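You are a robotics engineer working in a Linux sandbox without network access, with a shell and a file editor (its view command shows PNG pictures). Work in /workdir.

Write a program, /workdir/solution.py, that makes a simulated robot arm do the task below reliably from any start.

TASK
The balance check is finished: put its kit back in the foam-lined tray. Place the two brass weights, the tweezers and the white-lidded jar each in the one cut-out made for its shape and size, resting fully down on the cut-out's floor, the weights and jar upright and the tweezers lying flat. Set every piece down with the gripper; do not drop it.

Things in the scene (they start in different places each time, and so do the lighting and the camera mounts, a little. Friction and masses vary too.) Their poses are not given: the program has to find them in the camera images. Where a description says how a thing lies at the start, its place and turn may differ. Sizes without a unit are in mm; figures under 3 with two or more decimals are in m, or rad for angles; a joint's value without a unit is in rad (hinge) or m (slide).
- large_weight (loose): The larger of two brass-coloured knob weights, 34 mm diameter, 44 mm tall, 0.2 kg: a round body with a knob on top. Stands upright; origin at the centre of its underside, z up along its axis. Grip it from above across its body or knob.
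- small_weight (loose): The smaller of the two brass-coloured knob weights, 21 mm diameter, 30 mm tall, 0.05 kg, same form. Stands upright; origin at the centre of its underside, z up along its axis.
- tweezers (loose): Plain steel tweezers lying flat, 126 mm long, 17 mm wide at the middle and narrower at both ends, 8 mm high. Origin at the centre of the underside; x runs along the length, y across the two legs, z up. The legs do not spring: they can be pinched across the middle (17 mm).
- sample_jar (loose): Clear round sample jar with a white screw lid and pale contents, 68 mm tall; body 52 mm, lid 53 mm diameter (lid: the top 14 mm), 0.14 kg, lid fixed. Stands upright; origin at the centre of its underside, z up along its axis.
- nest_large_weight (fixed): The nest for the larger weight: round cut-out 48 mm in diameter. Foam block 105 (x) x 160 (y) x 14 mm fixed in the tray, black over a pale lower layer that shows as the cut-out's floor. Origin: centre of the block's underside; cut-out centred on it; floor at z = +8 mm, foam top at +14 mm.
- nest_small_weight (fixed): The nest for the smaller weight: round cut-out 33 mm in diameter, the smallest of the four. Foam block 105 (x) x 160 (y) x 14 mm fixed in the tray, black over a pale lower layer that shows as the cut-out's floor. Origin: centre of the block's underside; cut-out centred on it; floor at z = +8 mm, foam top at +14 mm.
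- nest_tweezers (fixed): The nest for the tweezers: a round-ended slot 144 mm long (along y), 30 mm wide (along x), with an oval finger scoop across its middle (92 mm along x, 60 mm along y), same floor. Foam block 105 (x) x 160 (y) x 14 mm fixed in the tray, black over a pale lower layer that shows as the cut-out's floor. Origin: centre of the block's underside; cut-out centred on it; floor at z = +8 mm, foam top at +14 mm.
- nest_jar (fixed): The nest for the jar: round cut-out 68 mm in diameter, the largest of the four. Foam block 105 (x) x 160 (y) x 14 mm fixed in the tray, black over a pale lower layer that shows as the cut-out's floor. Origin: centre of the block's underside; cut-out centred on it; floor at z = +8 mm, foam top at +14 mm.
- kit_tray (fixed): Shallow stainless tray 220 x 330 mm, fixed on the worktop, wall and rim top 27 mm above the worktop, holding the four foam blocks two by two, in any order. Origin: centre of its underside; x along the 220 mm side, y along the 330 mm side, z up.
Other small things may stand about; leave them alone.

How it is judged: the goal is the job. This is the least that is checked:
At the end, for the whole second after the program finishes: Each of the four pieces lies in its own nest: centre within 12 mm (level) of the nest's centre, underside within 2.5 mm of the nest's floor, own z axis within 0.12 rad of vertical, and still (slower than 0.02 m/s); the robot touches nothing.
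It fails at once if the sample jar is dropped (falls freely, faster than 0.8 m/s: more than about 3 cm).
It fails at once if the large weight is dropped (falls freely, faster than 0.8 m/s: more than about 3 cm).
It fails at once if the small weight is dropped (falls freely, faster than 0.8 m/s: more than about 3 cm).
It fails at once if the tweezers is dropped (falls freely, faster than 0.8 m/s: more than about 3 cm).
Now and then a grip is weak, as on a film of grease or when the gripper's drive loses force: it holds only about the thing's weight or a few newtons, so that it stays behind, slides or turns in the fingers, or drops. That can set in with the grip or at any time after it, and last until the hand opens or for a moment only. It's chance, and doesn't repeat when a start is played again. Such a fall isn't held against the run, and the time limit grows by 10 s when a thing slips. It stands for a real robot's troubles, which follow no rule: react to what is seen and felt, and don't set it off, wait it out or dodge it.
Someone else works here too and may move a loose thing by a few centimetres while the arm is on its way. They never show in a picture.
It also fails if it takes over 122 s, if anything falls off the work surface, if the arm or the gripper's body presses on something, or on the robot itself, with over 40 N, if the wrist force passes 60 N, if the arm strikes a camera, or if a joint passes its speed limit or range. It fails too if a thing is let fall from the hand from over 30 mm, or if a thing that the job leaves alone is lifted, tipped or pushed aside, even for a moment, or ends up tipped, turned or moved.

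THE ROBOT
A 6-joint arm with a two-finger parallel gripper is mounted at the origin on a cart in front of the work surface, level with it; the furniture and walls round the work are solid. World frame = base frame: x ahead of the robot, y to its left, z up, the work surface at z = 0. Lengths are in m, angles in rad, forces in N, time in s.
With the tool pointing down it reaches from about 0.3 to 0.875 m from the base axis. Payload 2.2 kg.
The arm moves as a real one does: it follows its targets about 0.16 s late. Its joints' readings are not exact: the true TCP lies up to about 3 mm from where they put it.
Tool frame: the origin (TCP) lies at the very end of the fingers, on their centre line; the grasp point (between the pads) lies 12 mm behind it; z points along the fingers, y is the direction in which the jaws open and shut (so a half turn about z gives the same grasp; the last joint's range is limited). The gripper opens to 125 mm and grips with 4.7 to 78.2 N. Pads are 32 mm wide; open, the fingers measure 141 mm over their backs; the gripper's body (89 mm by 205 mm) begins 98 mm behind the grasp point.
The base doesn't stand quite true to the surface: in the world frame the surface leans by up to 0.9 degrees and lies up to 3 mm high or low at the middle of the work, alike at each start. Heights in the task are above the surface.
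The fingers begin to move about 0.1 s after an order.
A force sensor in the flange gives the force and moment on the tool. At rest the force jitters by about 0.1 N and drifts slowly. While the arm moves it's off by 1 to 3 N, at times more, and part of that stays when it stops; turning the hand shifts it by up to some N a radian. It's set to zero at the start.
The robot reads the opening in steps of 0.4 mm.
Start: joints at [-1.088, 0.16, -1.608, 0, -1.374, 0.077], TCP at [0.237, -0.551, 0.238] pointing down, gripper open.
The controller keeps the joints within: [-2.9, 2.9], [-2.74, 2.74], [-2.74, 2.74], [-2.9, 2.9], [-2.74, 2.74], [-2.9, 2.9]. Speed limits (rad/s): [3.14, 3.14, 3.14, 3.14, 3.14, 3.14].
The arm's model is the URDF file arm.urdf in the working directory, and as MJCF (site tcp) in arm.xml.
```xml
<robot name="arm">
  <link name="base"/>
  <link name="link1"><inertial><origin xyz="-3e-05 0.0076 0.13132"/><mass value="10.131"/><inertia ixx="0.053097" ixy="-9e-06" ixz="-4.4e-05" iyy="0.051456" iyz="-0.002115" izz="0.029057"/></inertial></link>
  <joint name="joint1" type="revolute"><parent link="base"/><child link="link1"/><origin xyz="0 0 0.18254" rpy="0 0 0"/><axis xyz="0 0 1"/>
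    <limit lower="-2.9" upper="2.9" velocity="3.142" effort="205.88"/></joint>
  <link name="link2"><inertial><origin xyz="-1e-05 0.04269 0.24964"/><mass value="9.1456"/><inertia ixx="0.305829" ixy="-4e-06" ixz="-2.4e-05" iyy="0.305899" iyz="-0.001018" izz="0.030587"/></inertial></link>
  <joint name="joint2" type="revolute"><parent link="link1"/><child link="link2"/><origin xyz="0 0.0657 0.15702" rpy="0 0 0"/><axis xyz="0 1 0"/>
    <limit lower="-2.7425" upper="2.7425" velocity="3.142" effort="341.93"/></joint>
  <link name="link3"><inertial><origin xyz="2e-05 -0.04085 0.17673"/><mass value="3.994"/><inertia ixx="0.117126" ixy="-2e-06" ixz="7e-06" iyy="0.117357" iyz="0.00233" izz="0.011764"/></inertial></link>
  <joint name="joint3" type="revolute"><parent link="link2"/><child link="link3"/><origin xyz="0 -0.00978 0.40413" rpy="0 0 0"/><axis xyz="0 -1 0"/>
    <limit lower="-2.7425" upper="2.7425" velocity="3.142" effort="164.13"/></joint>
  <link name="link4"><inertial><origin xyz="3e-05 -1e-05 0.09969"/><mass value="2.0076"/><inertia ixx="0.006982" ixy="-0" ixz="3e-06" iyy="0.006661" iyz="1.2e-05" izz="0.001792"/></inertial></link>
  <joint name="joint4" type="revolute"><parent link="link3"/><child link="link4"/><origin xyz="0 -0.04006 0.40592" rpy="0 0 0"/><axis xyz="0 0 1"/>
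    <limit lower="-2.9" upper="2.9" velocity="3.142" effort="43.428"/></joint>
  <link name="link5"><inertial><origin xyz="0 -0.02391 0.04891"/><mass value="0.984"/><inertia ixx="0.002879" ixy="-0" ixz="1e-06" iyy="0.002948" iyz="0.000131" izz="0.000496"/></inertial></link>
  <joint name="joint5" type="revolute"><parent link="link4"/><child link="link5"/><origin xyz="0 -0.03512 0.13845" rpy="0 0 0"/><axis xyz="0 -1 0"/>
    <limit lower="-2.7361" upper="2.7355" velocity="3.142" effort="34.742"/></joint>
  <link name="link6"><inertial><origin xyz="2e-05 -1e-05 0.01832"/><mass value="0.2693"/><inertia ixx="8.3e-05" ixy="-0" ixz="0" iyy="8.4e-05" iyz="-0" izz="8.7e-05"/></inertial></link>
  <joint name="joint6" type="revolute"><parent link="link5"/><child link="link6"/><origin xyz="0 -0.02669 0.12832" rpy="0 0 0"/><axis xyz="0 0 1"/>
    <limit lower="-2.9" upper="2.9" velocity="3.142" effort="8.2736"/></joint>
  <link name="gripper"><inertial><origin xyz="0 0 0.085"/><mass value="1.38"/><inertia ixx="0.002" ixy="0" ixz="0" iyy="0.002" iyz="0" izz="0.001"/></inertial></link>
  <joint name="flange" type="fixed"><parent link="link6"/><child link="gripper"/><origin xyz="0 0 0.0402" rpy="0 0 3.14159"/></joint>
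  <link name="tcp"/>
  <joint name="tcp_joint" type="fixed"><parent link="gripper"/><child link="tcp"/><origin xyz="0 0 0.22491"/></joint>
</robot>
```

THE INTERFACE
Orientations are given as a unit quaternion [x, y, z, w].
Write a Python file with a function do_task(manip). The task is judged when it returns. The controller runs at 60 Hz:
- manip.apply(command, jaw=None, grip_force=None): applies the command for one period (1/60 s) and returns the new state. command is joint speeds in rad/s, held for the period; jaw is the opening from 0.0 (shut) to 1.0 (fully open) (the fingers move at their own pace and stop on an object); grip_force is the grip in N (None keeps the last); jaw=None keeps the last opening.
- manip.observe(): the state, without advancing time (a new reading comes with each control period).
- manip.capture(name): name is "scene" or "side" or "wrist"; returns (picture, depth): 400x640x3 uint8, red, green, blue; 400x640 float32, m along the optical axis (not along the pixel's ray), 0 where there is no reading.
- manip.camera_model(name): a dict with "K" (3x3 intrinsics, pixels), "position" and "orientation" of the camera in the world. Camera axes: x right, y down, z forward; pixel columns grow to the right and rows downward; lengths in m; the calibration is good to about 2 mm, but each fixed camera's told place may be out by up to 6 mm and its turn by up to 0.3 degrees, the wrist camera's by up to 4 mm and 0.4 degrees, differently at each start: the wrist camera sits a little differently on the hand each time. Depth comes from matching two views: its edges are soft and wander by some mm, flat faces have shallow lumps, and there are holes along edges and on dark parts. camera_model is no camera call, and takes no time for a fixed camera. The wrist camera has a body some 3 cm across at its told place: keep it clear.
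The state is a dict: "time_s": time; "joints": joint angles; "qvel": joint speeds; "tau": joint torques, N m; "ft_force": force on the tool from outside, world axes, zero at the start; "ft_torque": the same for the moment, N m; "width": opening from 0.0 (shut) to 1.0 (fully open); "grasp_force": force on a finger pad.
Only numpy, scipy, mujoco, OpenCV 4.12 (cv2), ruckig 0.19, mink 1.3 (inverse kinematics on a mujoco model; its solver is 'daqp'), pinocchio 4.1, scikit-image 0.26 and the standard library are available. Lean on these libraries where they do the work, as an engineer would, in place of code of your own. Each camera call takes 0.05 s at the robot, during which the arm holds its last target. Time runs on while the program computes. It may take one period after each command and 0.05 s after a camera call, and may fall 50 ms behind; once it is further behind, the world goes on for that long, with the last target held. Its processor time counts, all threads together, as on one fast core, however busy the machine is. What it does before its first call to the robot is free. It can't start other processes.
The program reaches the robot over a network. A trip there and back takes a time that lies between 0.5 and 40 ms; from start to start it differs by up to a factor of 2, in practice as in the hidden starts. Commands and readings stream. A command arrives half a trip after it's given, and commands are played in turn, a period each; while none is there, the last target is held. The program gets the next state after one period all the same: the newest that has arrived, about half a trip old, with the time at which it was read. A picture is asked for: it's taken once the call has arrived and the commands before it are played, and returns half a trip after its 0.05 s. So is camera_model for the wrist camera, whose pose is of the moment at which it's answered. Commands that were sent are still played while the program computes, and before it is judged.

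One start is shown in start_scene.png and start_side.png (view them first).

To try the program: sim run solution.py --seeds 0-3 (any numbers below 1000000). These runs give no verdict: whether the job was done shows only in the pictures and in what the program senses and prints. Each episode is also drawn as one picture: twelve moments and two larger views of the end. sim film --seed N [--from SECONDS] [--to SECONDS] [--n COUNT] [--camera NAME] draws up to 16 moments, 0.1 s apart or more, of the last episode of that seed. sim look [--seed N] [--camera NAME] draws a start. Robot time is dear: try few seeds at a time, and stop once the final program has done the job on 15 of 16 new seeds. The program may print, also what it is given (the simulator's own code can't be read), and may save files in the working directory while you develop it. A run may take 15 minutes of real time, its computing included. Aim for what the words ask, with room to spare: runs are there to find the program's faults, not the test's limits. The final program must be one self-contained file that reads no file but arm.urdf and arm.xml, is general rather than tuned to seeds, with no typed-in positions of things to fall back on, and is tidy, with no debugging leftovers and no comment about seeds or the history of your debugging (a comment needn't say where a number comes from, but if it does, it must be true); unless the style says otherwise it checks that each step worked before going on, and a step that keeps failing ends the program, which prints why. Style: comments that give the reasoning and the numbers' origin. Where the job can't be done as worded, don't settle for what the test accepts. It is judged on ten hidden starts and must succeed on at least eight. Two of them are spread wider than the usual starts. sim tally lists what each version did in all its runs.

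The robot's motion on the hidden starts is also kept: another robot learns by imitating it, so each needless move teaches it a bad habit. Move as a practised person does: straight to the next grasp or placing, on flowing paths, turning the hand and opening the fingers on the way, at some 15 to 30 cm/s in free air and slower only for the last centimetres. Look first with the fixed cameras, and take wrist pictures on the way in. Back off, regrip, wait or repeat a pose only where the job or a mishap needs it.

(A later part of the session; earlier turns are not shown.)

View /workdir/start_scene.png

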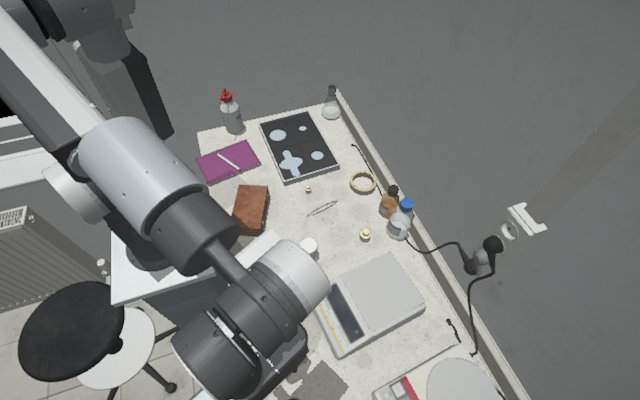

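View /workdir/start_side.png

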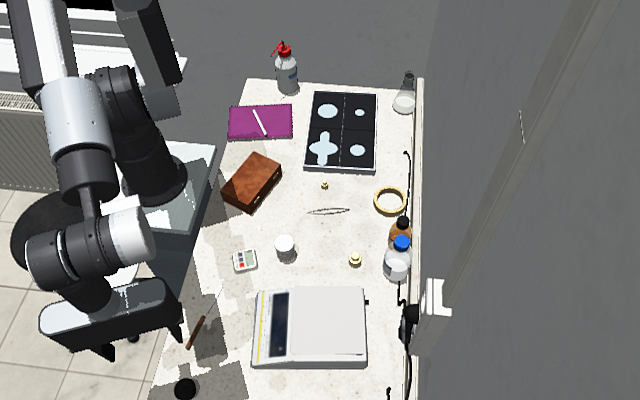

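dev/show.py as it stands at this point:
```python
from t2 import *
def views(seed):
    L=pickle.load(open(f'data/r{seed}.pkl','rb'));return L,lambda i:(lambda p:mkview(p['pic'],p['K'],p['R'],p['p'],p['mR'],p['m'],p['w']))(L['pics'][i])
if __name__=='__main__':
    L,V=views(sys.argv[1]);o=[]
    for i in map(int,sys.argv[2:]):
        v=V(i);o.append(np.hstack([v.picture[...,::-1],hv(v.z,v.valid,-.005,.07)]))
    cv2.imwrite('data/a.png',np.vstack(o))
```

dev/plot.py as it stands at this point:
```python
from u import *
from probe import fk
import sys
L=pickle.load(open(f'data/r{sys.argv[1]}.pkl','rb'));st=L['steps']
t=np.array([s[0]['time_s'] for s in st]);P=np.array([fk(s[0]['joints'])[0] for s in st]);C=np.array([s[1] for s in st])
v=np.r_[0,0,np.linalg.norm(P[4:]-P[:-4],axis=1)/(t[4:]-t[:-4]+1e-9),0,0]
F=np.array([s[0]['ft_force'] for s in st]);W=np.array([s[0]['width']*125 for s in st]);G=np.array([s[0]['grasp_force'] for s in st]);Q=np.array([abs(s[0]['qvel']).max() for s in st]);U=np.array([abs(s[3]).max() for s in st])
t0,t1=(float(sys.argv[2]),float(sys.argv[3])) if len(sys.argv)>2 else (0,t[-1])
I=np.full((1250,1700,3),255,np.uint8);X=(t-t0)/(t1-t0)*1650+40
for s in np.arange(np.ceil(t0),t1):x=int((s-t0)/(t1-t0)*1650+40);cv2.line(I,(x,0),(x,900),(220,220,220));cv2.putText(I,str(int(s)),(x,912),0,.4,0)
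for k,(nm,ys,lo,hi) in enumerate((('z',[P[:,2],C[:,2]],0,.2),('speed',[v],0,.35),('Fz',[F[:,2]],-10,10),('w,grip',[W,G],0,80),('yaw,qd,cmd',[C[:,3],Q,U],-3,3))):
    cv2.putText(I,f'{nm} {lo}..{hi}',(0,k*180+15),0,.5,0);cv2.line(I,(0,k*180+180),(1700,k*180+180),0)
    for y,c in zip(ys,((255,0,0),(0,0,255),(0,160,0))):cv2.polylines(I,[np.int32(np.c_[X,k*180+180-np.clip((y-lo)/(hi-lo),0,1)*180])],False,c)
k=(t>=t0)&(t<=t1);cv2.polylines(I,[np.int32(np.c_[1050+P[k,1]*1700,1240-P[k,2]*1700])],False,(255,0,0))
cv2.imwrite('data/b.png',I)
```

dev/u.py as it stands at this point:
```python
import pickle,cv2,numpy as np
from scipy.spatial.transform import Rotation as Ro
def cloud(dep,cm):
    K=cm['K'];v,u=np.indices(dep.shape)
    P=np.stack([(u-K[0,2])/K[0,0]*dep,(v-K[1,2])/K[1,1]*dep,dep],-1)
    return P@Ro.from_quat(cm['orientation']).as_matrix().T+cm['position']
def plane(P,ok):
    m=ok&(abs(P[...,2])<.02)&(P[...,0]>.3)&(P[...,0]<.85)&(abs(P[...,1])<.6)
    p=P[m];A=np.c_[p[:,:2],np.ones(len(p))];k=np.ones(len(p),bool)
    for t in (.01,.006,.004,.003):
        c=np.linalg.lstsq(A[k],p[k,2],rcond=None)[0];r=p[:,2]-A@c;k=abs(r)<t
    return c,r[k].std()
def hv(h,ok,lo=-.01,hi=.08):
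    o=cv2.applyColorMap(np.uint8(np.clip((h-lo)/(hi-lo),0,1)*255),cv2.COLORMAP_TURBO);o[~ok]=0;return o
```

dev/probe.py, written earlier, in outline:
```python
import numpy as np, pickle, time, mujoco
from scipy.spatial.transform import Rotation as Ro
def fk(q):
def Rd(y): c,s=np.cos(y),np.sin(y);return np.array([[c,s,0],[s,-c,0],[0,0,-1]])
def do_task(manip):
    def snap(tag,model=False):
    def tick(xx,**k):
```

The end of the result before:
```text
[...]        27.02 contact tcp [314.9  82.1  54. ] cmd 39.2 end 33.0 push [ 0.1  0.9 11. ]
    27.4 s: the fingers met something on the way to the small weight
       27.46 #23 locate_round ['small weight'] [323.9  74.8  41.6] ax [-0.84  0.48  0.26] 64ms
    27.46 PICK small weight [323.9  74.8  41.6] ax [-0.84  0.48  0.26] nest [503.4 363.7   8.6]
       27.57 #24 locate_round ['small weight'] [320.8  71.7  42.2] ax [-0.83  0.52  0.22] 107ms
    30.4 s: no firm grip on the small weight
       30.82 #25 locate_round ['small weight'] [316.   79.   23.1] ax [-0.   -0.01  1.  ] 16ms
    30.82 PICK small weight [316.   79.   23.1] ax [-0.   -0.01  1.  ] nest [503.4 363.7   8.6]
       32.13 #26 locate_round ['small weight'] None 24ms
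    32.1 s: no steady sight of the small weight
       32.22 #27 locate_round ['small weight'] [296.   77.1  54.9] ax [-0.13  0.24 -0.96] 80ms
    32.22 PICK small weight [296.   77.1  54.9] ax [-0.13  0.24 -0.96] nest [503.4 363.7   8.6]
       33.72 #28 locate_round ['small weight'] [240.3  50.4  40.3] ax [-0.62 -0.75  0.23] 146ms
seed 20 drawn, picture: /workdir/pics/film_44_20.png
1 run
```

```bash
cd /workdir; python dev/show.py 20 2 3 19 23; python dev/plot.py 20 2 9; sim film --seed 35 --from 21.5 --to 26.5 --n 12 --camera wrist
```

View /workdir/data/a.png

View /workdir/data/b.png

```text
picture: /workdir/pics/part_0_35.png
```

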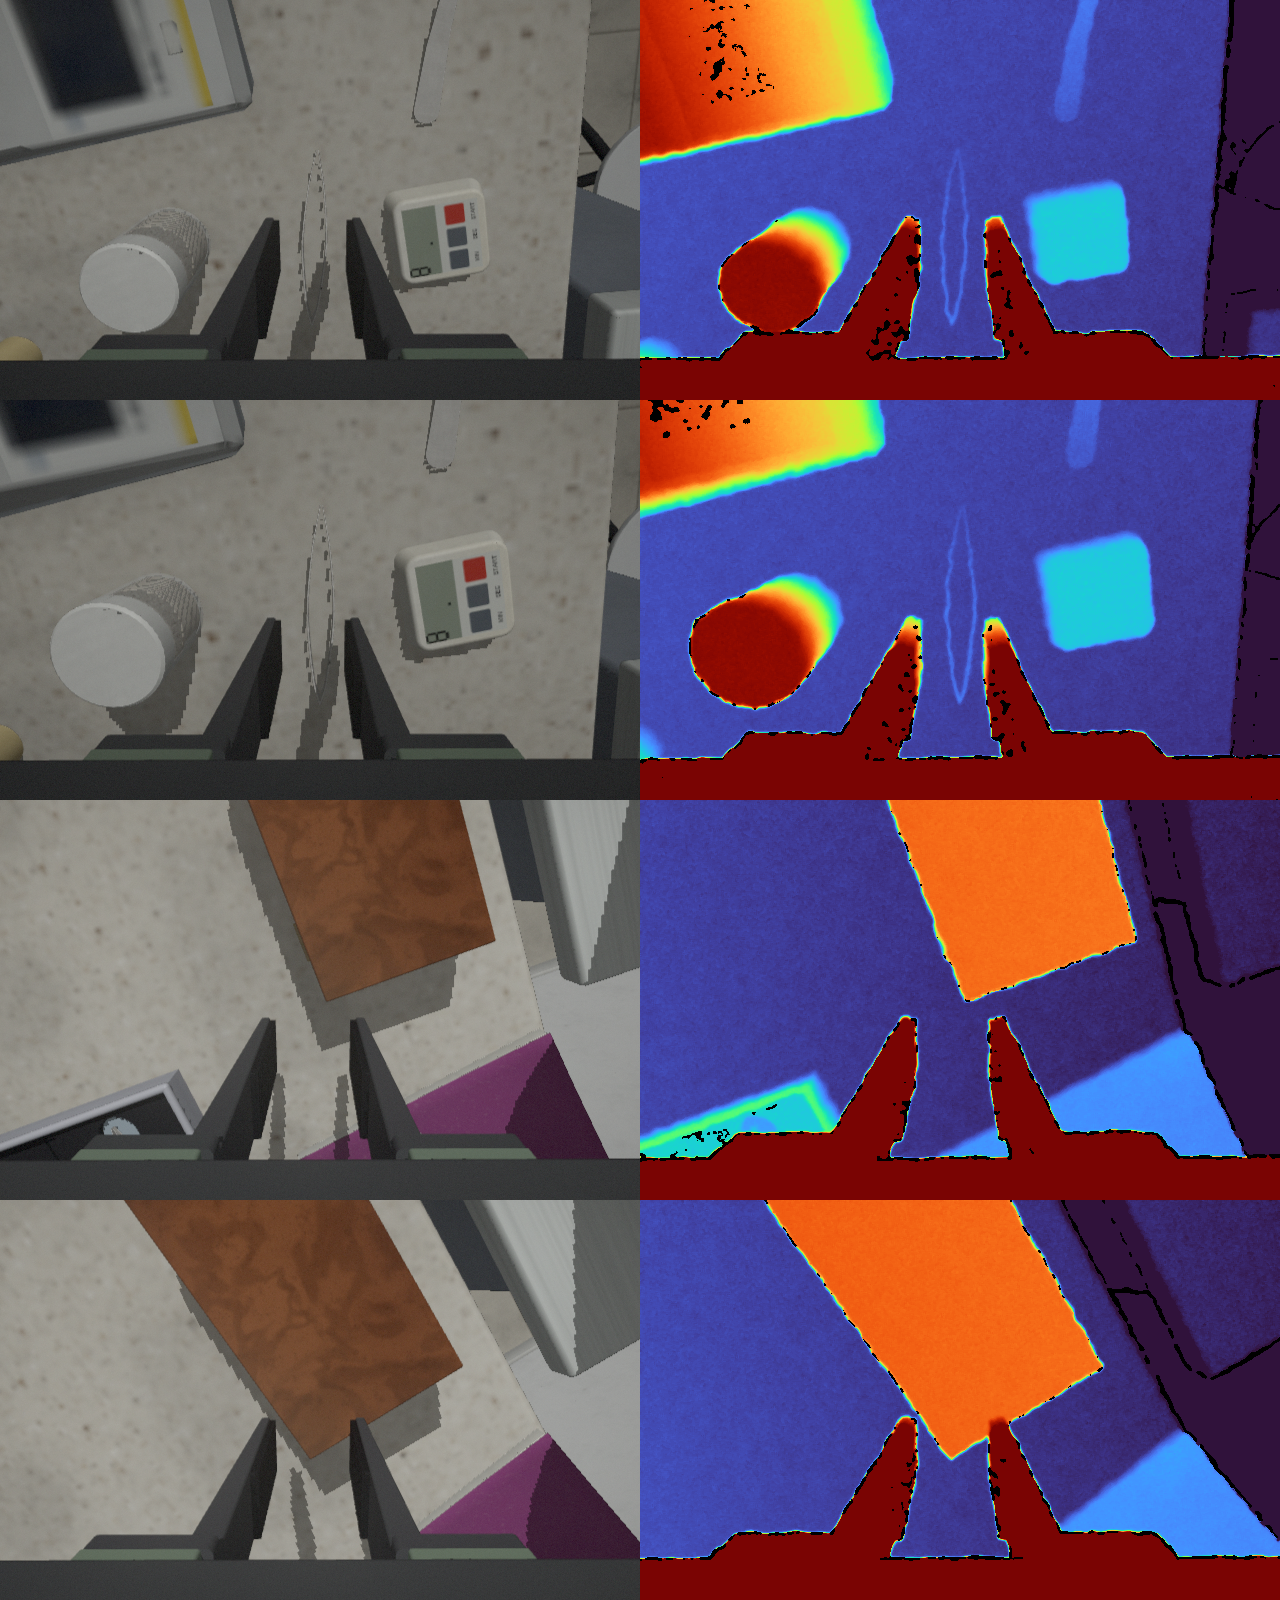

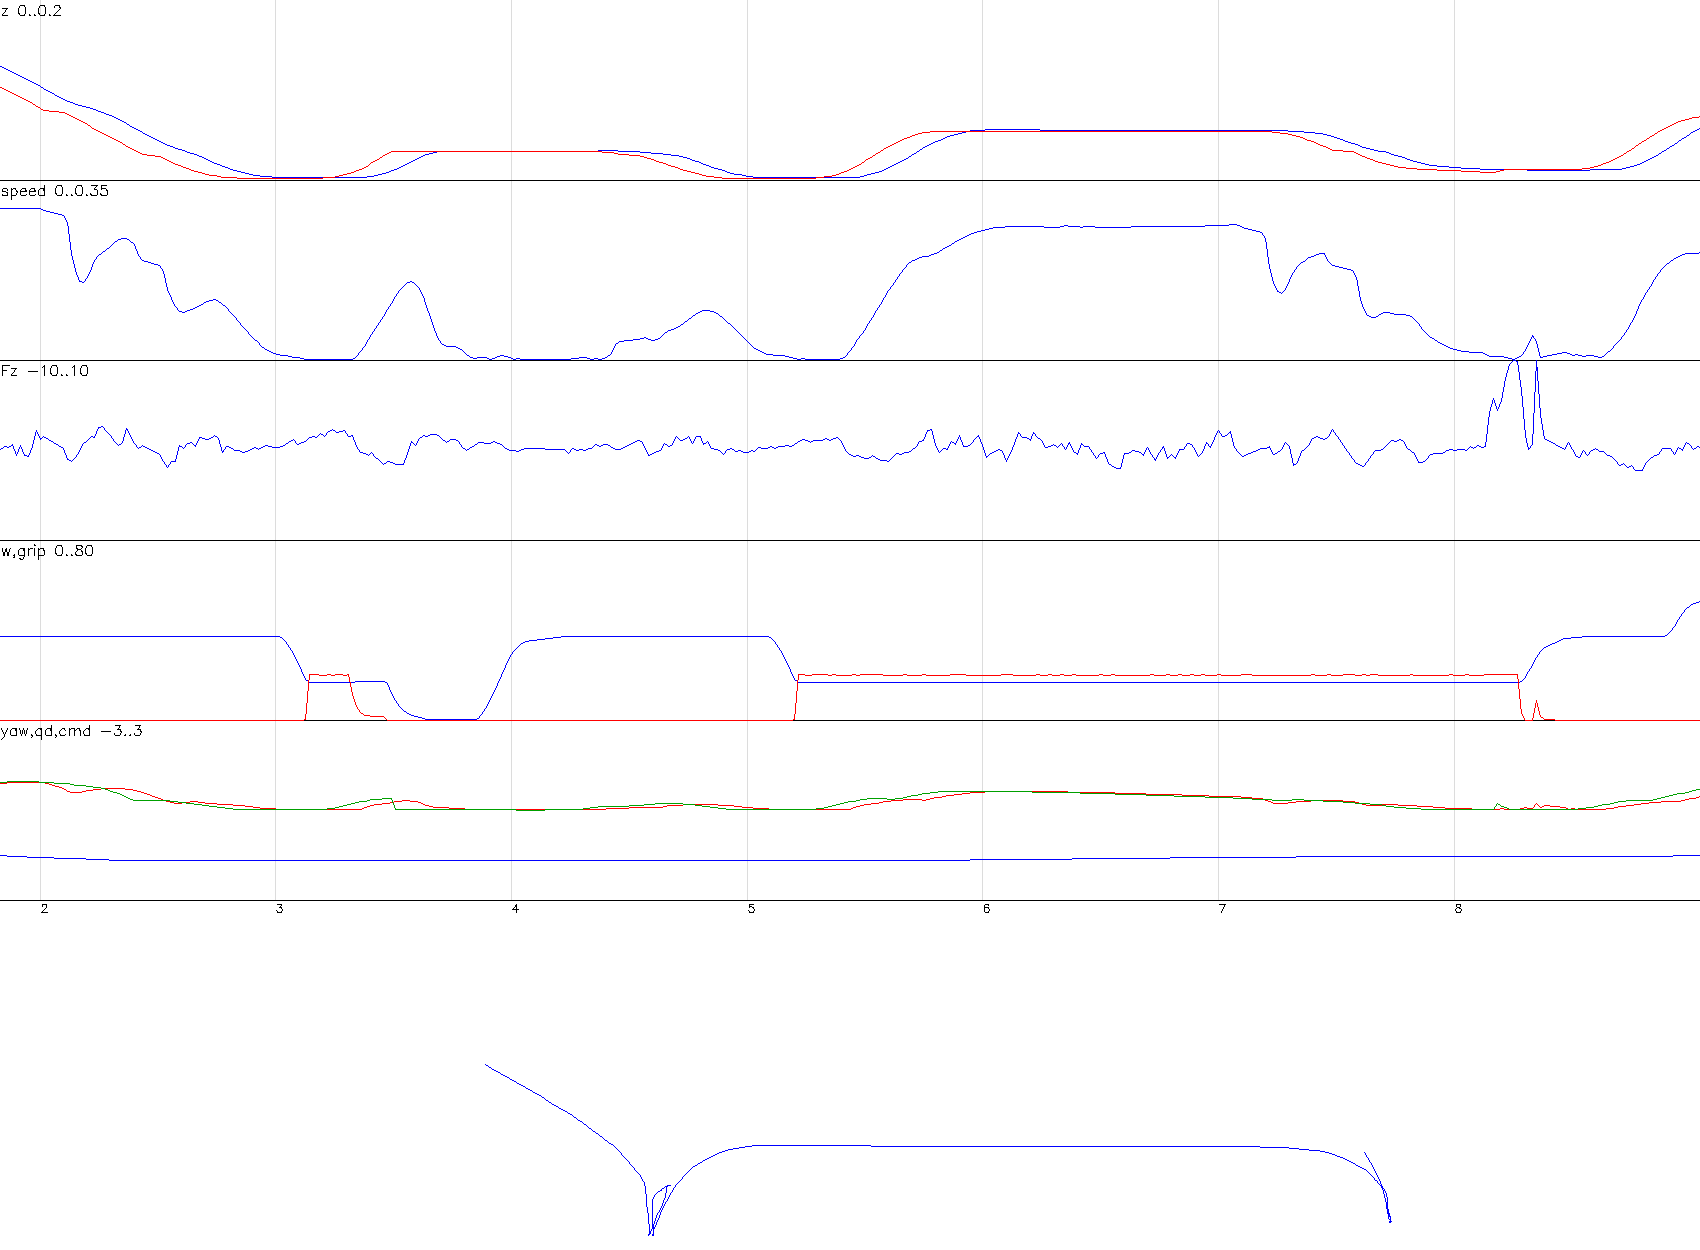

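View /workdir/pics/part_0_35.png

```bash
cd /workdir; cat > dev/grip.py <<'E'
from u import *
from probe import fk
import sys
for sd in sys.argv[1:]:
    st=pickle.load(open(f'data/r{sd}.pkl','rb'))['steps'];held=False;run=[]
    for s,p,j,_ in st:
        if j>0:held=False
        elif s['grasp_force']>15:held=True
        if held and s['grasp_force']<15:run.append((round(s['time_s'],2),round(s['grasp_force'],1),round(s['width']*125,1),round(fk(s['joints'])[0][2]*1000)))
        elif run:print(sd,len(run),run[:24:2],run[-1]);run=[]
E
python dev/grip.py 1 2 20 35; python dev/plot.py 35 19 30
cat > dev/t6.py <<'E'
from show import *
class MR:
    def __init__(s,k):s.L=pickle.load(open(f'data/r{k}.pkl','rb'));s.m=M(0)
    def observe(s):return s.m.observe()
    def capture(s,n):return s.L[n] if n!='wrist' else s.m.capture(n)
    def camera_model(s,n):return s.L['models'][n] if n!='wrist' else s.m.camera_model(n)
if __name__=='__main__':
  o=[]
  for k in (2,20):
    J=S.Job(MR(k),S.make_pieces());V=J.fixed_views()
    for p in J.pieces:
        print(k,p.name,[f and (round(f[0],2),f[1].base.round(3)) for f in [S.spot_round(v,p) if p.round else S.spot_tweezers(v) for v in V]])
    o.append(np.hstack([cv2.resize(v.picture[90:300,170:450,::-1],None,fx=3,fy=3,interpolation=cv2.INTER_NEAREST) for v in V]))
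  cv2.imwrite('data/a.png',np.vstack(o))
E
python dev/t6.py
```

View /workdir/data/a.png

View /workdir/data/b.png

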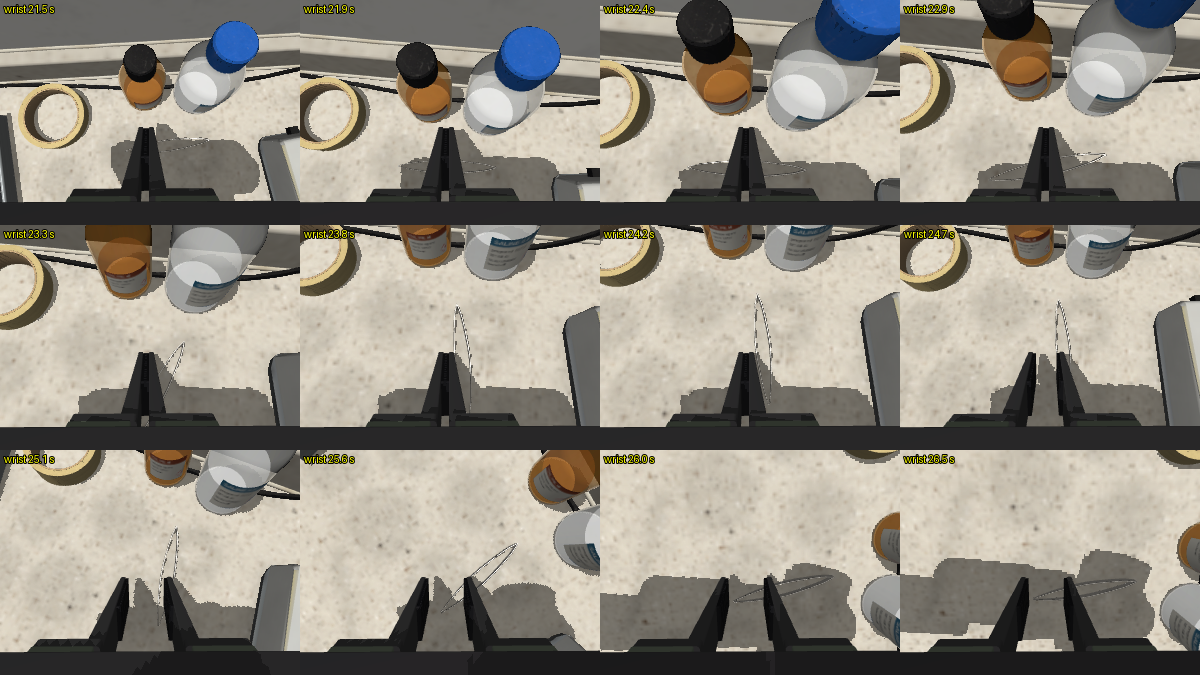

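```text
2 32 [(6.28, 14.1, 52.0, 87), (6.31, 13.2, 52.0, 87), (6.34, 10.5, 52.0, 87), (6.38, 10.2, 52.0, 87), (6.41, 10.1, 52.0, 87), (6.44, 10.1, 52.0, 87), (6.47, 10.1, 52.0, 87), (6.51, 10.1, 52.0, 87), (6.54, 10.1, 52.0, 87), (6.58, 10.1, 52.0, 87), (6.61, 10.1, 52.0, 87), (6.71, 10.1, 52.0, 87)] (6.86, 10.1, 52.0, 86)
2 1 [(22.71, 14.2, 32.7, 64)] (22.71, 14.2, 32.7, 64)
20 26 [(3.33, 11.1, 16.7, 3), (3.36, 3.4, 17.1, 3), (3.39, 1.8, 17.1, 3), (3.42, 1.5, 17.1, 5), (3.46, 1.4, 17.1, 7), (3.49, 0.0, 11.7, 10), (3.52, 0.0, 6.1, 14), (3.56, 0.0, 2.8, 18), (3.59, 0.0, 1.4, 23), (3.62, 0.0, 0.7, 27), (3.66, 0.0, 0.4, 30), (3.69, 0.0, 0.4, 31)] (3.74, 0.0, 0.4, 32)
35 32 [(33.5, 11.1, 16.7, 11), (33.53, 3.4, 17.1, 11), (33.57, 1.8, 17.1, 11), (33.6, 1.5, 17.1, 11), (33.63, 1.5, 17.1, 12), (33.67, 1.5, 17.1, 13), (33.7, 1.5, 17.1, 14), (33.73, 1.4, 17.1, 16), (33.77, 0.0, 11.7, 18), (33.8, 0.0, 5.7, 19), (33.83, 0.0, 2.8, 20), (33.87, 0.0, 1.4, 21)] (34.02, 0.0, 0.4, 21)
2 large weight [(np.float64(0.76), array([ 0.517, -0.144,  0.   ])), (np.float64(0.84), array([ 0.501, -0.146,  0.   ]))]
2 small weight [(np.float64(0.91), array([ 0.675, -0.093,  0.   ])), (np.float64(0.84), array([ 0.664, -0.094,  0.   ]))]
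2 jar [(np.float64(0.81), array([ 0.536, -0.067,  0.   ])), (np.float64(0.83), array([ 0.527, -0.071,  0.   ]))]
2 tweezers [(0.26, array([0.314, 0.212, 0.   ])), (0.2, array([0.554, 0.002, 0.   ]))]
20 large weight [(np.float64(0.93), array([ 0.596, -0.175,  0.   ])), (np.float64(0.81), array([ 0.59 , -0.172,  0.   ]))]
20 small weight [(np.float64(0.64), array([0.314, 0.1  , 0.   ])), None]
20 jar [(np.float64(0.83), array([ 0.485, -0.267,  0.   ])), (np.float64(0.57), array([ 0.491, -0.271,  0.   ]))]
20 tweezers [(0.32, array([ 0.366, -0.242,  0.   ])), (0.12, array([0.374, 0.31 , 0.   ]))]
```

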